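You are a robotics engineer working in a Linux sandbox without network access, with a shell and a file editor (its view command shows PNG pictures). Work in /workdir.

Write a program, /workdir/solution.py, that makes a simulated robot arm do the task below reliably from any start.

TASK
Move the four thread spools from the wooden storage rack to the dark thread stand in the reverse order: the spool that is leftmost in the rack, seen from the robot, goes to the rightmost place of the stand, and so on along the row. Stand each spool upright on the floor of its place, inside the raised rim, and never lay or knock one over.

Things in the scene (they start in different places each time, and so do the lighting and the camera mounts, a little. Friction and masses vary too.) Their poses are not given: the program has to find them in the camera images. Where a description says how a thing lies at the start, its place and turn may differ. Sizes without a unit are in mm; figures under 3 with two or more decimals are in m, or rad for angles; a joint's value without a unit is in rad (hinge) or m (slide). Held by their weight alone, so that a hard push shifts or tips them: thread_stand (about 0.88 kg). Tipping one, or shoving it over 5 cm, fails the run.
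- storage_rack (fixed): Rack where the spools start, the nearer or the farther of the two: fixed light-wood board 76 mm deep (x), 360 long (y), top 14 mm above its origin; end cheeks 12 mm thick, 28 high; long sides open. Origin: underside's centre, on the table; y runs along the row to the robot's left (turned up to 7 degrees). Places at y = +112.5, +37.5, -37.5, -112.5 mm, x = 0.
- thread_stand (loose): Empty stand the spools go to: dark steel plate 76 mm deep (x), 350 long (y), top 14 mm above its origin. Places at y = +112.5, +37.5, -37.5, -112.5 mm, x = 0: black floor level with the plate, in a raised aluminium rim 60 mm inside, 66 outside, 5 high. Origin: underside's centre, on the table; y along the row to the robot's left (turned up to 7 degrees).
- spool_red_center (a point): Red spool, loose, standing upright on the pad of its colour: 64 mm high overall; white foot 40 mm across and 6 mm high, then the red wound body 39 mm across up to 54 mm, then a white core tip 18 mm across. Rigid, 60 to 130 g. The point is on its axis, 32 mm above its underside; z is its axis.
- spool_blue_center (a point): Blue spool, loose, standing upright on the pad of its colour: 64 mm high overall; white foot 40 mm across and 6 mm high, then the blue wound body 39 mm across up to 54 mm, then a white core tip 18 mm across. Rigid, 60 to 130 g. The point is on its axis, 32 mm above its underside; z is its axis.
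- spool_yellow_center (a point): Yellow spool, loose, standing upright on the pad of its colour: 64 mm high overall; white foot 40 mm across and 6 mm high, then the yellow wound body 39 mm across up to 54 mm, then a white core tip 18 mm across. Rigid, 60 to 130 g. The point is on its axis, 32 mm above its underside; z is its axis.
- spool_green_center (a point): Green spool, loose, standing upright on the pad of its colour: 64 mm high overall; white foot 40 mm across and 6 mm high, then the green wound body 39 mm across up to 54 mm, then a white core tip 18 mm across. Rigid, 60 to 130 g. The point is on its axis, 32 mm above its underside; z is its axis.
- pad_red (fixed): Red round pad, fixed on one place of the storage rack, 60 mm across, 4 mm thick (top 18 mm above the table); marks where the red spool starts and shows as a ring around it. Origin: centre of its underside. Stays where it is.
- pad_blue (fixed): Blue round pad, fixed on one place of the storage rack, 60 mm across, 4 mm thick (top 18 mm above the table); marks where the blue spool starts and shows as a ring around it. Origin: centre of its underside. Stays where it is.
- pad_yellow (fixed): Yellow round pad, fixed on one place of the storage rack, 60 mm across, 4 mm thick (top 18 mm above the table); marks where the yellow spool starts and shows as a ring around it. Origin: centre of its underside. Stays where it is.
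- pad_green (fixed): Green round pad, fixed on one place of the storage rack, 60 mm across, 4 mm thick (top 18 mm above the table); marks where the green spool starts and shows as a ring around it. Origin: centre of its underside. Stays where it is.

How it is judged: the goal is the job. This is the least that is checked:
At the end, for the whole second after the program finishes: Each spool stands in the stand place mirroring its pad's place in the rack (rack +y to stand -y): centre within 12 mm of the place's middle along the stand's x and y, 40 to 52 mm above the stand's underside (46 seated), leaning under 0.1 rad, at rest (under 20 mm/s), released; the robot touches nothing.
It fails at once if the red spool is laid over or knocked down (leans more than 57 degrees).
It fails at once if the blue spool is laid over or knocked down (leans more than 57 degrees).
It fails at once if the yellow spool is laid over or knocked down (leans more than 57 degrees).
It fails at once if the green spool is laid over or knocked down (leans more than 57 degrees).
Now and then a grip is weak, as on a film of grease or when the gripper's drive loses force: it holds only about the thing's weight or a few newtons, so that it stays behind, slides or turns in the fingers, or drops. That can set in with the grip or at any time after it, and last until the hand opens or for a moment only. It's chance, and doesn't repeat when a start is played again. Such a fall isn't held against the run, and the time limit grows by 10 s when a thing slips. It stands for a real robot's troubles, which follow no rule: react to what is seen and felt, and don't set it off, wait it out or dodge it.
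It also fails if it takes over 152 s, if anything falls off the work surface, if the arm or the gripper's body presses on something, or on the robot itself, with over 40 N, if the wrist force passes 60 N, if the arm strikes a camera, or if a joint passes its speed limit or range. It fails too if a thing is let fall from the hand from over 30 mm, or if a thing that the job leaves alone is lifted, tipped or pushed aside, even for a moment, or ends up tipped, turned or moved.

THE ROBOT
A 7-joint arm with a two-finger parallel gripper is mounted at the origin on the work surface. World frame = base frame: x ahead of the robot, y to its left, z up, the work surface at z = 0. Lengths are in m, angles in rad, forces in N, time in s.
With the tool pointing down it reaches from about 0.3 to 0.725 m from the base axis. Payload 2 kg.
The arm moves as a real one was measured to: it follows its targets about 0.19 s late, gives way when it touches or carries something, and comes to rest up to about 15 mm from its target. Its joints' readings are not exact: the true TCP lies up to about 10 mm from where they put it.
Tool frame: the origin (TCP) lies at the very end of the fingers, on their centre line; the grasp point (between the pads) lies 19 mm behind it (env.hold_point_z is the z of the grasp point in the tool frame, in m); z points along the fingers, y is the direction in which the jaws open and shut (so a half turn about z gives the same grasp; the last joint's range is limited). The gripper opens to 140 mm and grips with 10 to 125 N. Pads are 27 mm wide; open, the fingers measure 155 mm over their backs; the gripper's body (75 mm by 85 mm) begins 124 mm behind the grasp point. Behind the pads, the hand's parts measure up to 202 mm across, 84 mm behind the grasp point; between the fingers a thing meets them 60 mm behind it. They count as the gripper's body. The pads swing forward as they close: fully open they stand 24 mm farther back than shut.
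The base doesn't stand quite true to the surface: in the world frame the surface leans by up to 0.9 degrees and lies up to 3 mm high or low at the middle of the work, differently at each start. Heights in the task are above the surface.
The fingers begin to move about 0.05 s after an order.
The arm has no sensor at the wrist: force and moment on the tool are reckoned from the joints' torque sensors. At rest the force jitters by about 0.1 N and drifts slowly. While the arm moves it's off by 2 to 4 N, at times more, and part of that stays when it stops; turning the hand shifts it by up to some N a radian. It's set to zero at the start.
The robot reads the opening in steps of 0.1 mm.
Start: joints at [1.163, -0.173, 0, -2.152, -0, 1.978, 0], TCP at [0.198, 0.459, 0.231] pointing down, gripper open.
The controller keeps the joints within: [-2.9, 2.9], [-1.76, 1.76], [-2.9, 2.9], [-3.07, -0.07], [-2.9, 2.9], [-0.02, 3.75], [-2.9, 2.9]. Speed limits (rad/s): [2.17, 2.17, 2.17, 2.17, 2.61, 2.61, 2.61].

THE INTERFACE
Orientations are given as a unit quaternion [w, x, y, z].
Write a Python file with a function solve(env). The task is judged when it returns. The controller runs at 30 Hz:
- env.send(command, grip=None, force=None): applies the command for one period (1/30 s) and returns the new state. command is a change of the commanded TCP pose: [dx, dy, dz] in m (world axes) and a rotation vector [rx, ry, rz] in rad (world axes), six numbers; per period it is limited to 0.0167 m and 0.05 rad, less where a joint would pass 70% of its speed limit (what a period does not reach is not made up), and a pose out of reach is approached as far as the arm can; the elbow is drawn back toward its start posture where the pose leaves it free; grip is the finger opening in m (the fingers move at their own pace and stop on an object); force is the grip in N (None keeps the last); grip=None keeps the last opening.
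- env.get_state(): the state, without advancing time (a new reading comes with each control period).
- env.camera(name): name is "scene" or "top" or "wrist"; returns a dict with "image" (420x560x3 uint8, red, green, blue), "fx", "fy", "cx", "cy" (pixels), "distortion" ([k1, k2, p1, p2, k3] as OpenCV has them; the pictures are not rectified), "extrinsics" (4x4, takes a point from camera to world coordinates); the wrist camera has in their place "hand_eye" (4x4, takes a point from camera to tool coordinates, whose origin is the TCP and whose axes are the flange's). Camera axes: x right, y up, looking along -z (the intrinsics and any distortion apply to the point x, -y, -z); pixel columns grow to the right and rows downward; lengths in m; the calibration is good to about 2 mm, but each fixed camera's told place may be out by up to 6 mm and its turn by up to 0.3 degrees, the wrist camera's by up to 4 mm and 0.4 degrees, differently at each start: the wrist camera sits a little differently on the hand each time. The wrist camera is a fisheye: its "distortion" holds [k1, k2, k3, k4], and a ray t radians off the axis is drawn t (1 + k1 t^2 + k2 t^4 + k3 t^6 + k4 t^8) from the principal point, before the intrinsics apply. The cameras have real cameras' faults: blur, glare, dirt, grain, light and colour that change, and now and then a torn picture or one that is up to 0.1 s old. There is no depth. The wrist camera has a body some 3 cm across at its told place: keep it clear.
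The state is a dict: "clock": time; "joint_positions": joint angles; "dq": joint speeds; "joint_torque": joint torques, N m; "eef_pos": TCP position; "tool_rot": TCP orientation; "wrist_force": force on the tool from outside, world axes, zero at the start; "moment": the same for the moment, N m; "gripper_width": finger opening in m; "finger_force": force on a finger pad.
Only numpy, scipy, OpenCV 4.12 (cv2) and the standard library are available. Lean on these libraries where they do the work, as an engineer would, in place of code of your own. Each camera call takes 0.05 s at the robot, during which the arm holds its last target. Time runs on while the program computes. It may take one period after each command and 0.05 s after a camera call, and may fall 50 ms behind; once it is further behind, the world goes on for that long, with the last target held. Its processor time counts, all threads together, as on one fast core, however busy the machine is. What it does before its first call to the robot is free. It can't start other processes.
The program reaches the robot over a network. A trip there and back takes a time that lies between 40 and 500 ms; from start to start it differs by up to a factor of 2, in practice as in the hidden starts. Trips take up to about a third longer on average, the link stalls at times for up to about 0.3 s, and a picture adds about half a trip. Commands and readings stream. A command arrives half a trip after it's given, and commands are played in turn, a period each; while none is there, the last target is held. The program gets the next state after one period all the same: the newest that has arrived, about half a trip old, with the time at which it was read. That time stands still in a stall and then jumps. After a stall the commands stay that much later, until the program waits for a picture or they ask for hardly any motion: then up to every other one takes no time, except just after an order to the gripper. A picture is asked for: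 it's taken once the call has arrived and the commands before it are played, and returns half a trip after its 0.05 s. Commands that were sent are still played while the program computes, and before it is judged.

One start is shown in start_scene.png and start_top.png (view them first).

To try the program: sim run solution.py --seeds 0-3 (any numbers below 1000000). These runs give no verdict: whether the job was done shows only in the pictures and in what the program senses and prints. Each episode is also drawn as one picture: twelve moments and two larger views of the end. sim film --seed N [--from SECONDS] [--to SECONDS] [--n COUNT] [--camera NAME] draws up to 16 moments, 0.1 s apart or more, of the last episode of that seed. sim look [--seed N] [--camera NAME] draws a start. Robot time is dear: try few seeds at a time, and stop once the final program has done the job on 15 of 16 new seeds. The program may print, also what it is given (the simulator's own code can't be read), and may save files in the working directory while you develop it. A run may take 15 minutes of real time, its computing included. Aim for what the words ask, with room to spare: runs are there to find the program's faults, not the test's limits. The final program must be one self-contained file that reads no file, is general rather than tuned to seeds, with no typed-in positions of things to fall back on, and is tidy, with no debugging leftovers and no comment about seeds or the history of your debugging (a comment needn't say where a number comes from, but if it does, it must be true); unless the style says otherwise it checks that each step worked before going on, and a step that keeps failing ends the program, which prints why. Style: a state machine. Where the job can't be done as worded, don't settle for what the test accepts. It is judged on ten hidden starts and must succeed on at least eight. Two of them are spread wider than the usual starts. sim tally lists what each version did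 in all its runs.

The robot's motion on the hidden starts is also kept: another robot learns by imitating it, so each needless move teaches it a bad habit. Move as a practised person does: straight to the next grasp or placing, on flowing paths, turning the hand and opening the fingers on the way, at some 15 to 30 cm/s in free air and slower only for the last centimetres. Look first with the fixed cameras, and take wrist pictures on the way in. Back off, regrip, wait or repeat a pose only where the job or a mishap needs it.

View /workdir/start_scene.png

View /workdir/start_top.png

```bash
cd /workdir; ls -la; sim --help; sim run --help; sim look --help; sim film --help; nproc; python3 -V
```

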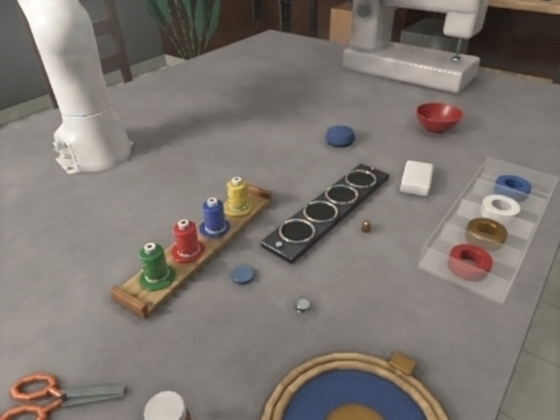

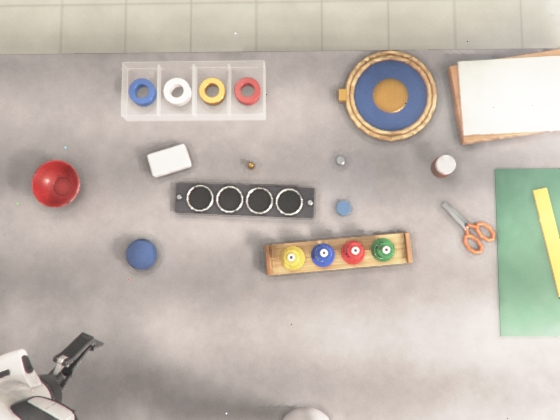

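```text
total 556
drwxr-xr-x  3 agent agent   4096 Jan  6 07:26 .
drwxr-xr-x 23 root  root    4096 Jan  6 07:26 ..
drwxr-xr-x  2 agent agent   4096 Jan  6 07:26 pics
-rw-r--r--  1 agent agent 279036 Jan  1  1970 start_scene.png
-rw-r--r--  1 agent agent 274212 Jan  1  1970 start_top.png
usage: sim [-h] {run,look,film,tally} ...

positional arguments:
  {run,look,film,tally}

options:
  -h, --help            show this help message and exit
usage: sim run [-h] [--seeds SEEDS] [--film] program

positional arguments:
  program

options:
  -h, --help     show this help message and exit
  --seeds SEEDS
  --film
usage: sim look [-h] [--seed SEED] [--camera CAMERA]

options:
  -h, --help       show this help message and exit
  --seed SEED
  --camera CAMERA
usage: sim film [-h] [--seed SEED] [--from START] [--to STOP] [--n N]
                [--camera CAMERA]

options:
  -h, --help       show this help message and exit
  --seed SEED
  --from START
  --to STOP
  --n N
  --camera CAMERA
4
Python 3.13.15
```

```bash
cd /workdir; for s in 1 2 3; do sim look --seed $s; done; sim look --seed 1 --camera wrist; ls pics; sim tally; python3 -c "import cv2,scipy,numpy;print(cv2.__version__,scipy.__version__,numpy.__version__)"; pip list 2>/dev/null
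```

```text
picture: /workdir/pics/look_1.png
picture: /workdir/pics/look_2.png
picture: /workdir/pics/look_3.png
picture: /workdir/pics/look_4.png
look_1.png
look_2.png
look_3.png
look_4.png
no runs yet
4.12.0 1.16.1 2.3.5
```

View /workdir/pics/look_1.png

View /workdir/pics/look_2.png

View /workdir/pics/look_3.png

View /workdir/pics/look_4.png

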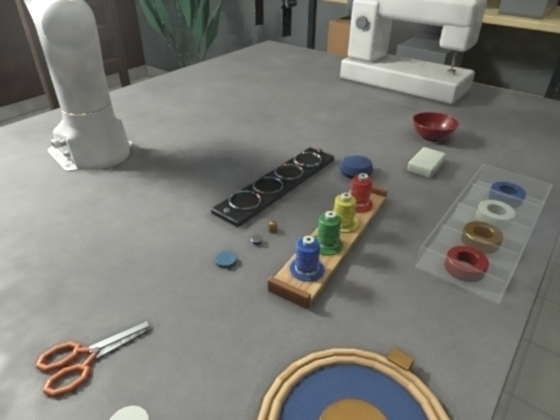

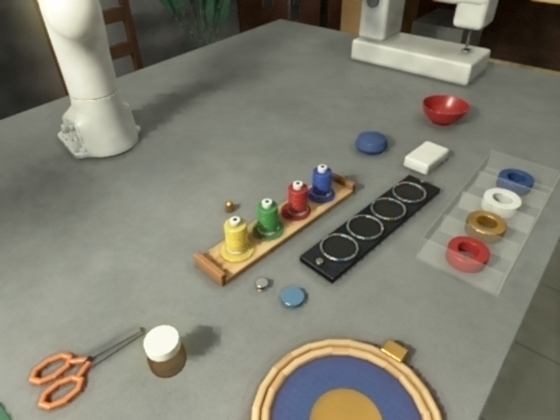

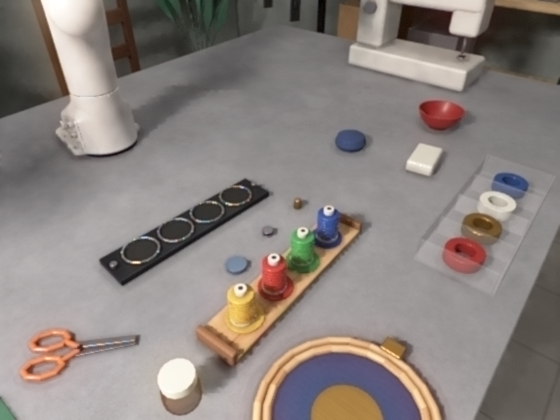

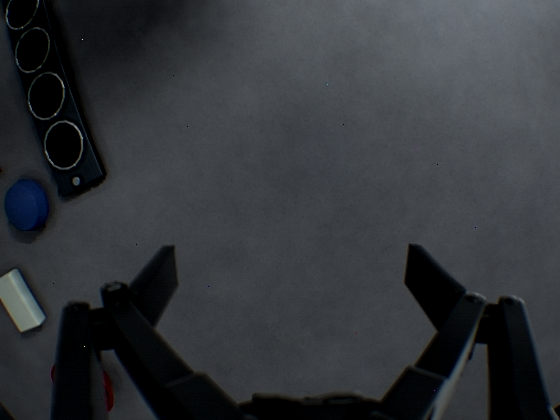

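```bash
mkdir -p /workdir/dev/data; cd /workdir; cat > dev/cap.py <<'E'
import pickle, time, os, numpy as np
def solve(env):
    d={}
    s=env.get_state(); d['s0']=s
    for n in ['top','scene','wrist','top']:
        c=env.camera(n); d.setdefault(n,[]).append(c); print(n, env.get_state()['clock'])
    n=len([f for f in os.listdir('/workdir/dev/data') if f.startswith('cap')])
    pickle.dump(d,open('/workdir/dev/data/cap_%d.pkl'%time.time_ns(),'wb'))
    if n==0:
        np.set_printoptions(precision=4,suppress=True)
        print(s, env.hold_point_z, [a for a in dir(env) if a[0]!='_'])
        for k in ['top','scene','wrist']:
            print({a:b for a,b in d[k][0].items() if a!='image'})
E
time sim run dev/cap.py --seeds 0-7; ls dev/data
```

```text
seed 0: ran (2.55 s)
  peaks (forces smoothed over 0.04 s; joint_speed as a share of its limit): {'wrist_N': 0.03, 'joint_speed': 0.0}
  printed:
    top 0.2167
    scene 0.55
    wrist 0.8583
    top 1.1667
seed 1: ran (3.06 s)
  peaks (forces smoothed over 0.04 s; joint_speed as a share of its limit): {'wrist_N': 0.02, 'joint_speed': 0.0}
  printed:
    top 0.3083
    scene 0.75
    wrist 1.2083
    top 1.6417
seed 2: ran (2.9 s)
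  peaks (forces smoothed over 0.04 s; joint_speed as a share of its limit): {'wrist_N': 0.06, 'joint_speed': 0.0}
  printed:
    top 0.3
    scene 0.6833
    wrist 1.0333
    top 1.45
    {'clock': 0.0, 'joint_positions': array([ 1.163 , -0.173 , -0.    , -2.1516, -0.    ,  1.9782,  0.    ]), 'dq': array([ 0.0017,  0.0015,  0.0017, -0.0019,  0.0012,  0.0014,  0.0003]), 'joint_torque': array([ -0.0503, -26.0443,  -0.236 ,  23.8087,   0.6411,   2.5175,
             0.0273]), 'eef_pos': array([0.1983, 0.459 , 0.2311]), 'tool_rot': array([ 0.0001,  0.8356,  0.5493, -0.0001]), 'wrist_force': array([0., 0., 0.]), 'moment': array([ 0.0006,  0.003 , -0.0016]), 'finger_force': 0.0, 'gripper_width': 0.140013} -0.0188 ['IKError', 'camera', 'get_state', 'hold_point_z', 'send']
    {'fx': 537.7166666666667, 'fy': 537.7166666666667, 'cx': 285.21666666666664, 'cy': 222.56666666666666, 'distortion': array([-0.0057,  0.    ,  0.    ,  0.    ,  0.    ]), 'extrinsics': array([[ 0.0121,  0.9941, -0.1075,  0.4044],
           [-0.9998,  0.0135,  0.012 ,  0.0357],
           [ 0.0134,  0.1073,  0.9941,  1.3576],
           [ 0.    ,  0.    ,  0.    ,  1.    ]])}
    {'fx': 423.03333333333336, 'fy': 423.03333333333336, 'cx': 277.1666666666667, 'cy': 205.53333333333333, 'distortion': array([-0.0021,  0.    ,  0.    ,  0.    ,  0.    ]), 'extrinsics': array([[ 0.7713, -0.3829,  0.5084,  0.9431],
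           [ 0.6363,  0.4799, -0.604 , -0.455 ],
           [-0.0127,  0.7894,  0.6138,  0.5315],
           [ 0.    ,  0.    ,  0.    ,  1.    ]])}
    {'fx': 366.8875, 'fy': 366.625, 'cx': 279.5, 'cy': 209.5, 'distortion': array([-0.012,  0.   ,  0.   ,  0.   ]), 'hand_eye': array([[-0.0013, -0.9677, -0.2522, -0.0852],
           [-1.    ,  0.0011,  0.0009,  0.0111],
           [-0.0006,  0.2522, -0.9677, -0.2239],
           [ 0.    ,  0.    ,  0.    ,  1.    ]])}
seed 3: ran (2.98 s)
  peaks (forces smoothed over 0.04 s; joint_speed as a share of its limit): {'wrist_N': 0.04, 'joint_speed': 0.0}
  printed:
    top 0.2833
    scene 0.7417
    wrist 1.15
    top 1.5667
seed 4: ran (2.67 s)
  peaks (forces smoothed over 0.04 s; joint_speed as a share of its limit): {'wrist_N': 0.04, 'joint_speed': 0.0}
  printed:
    top 0.2583
    scene 0.575
    wrist 0.8833
    top 1.2583
seed 5: ran (2.86 s)
  peaks (forces smoothed over 0.04 s; joint_speed as a share of its limit): {'wrist_N': 0.03, 'joint_speed': 0.0}
  printed:
    top 0.45
    scene 0.7833
    wrist 1.1167
    top 1.4667
seed 6: ran (3.13 s)
  peaks (forces smoothed over 0.04 s; joint_speed as a share of its limit): {'wrist_N': 0.07, 'joint_speed': 0.0}
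  printed:
    top 0.3
    scene 0.7167
    wrist 1.2917
    top 1.7083
seed 7: ran (3.28 s)
  peaks (forces smoothed over 0.04 s; joint_speed as a share of its limit): {'wrist_N': 0.04, 'joint_speed': 0.0}
  printed:
    top 0.3667
    scene 0.8917
    wrist 1.275
    top 1.8417
8 run
cap_1799220735346649559.pkl
cap_1799220736149758297.pkl
cap_1799220736204810159.pkl
cap_1799220737613164458.pkl
cap_1799220755505946485.pkl
cap_1799220756172145401.pkl
cap_1799220758326994383.pkl
cap_1799220760239588958.pkl

real	0m43.141s
user	0m0.074s
sys	0m0.014s
```

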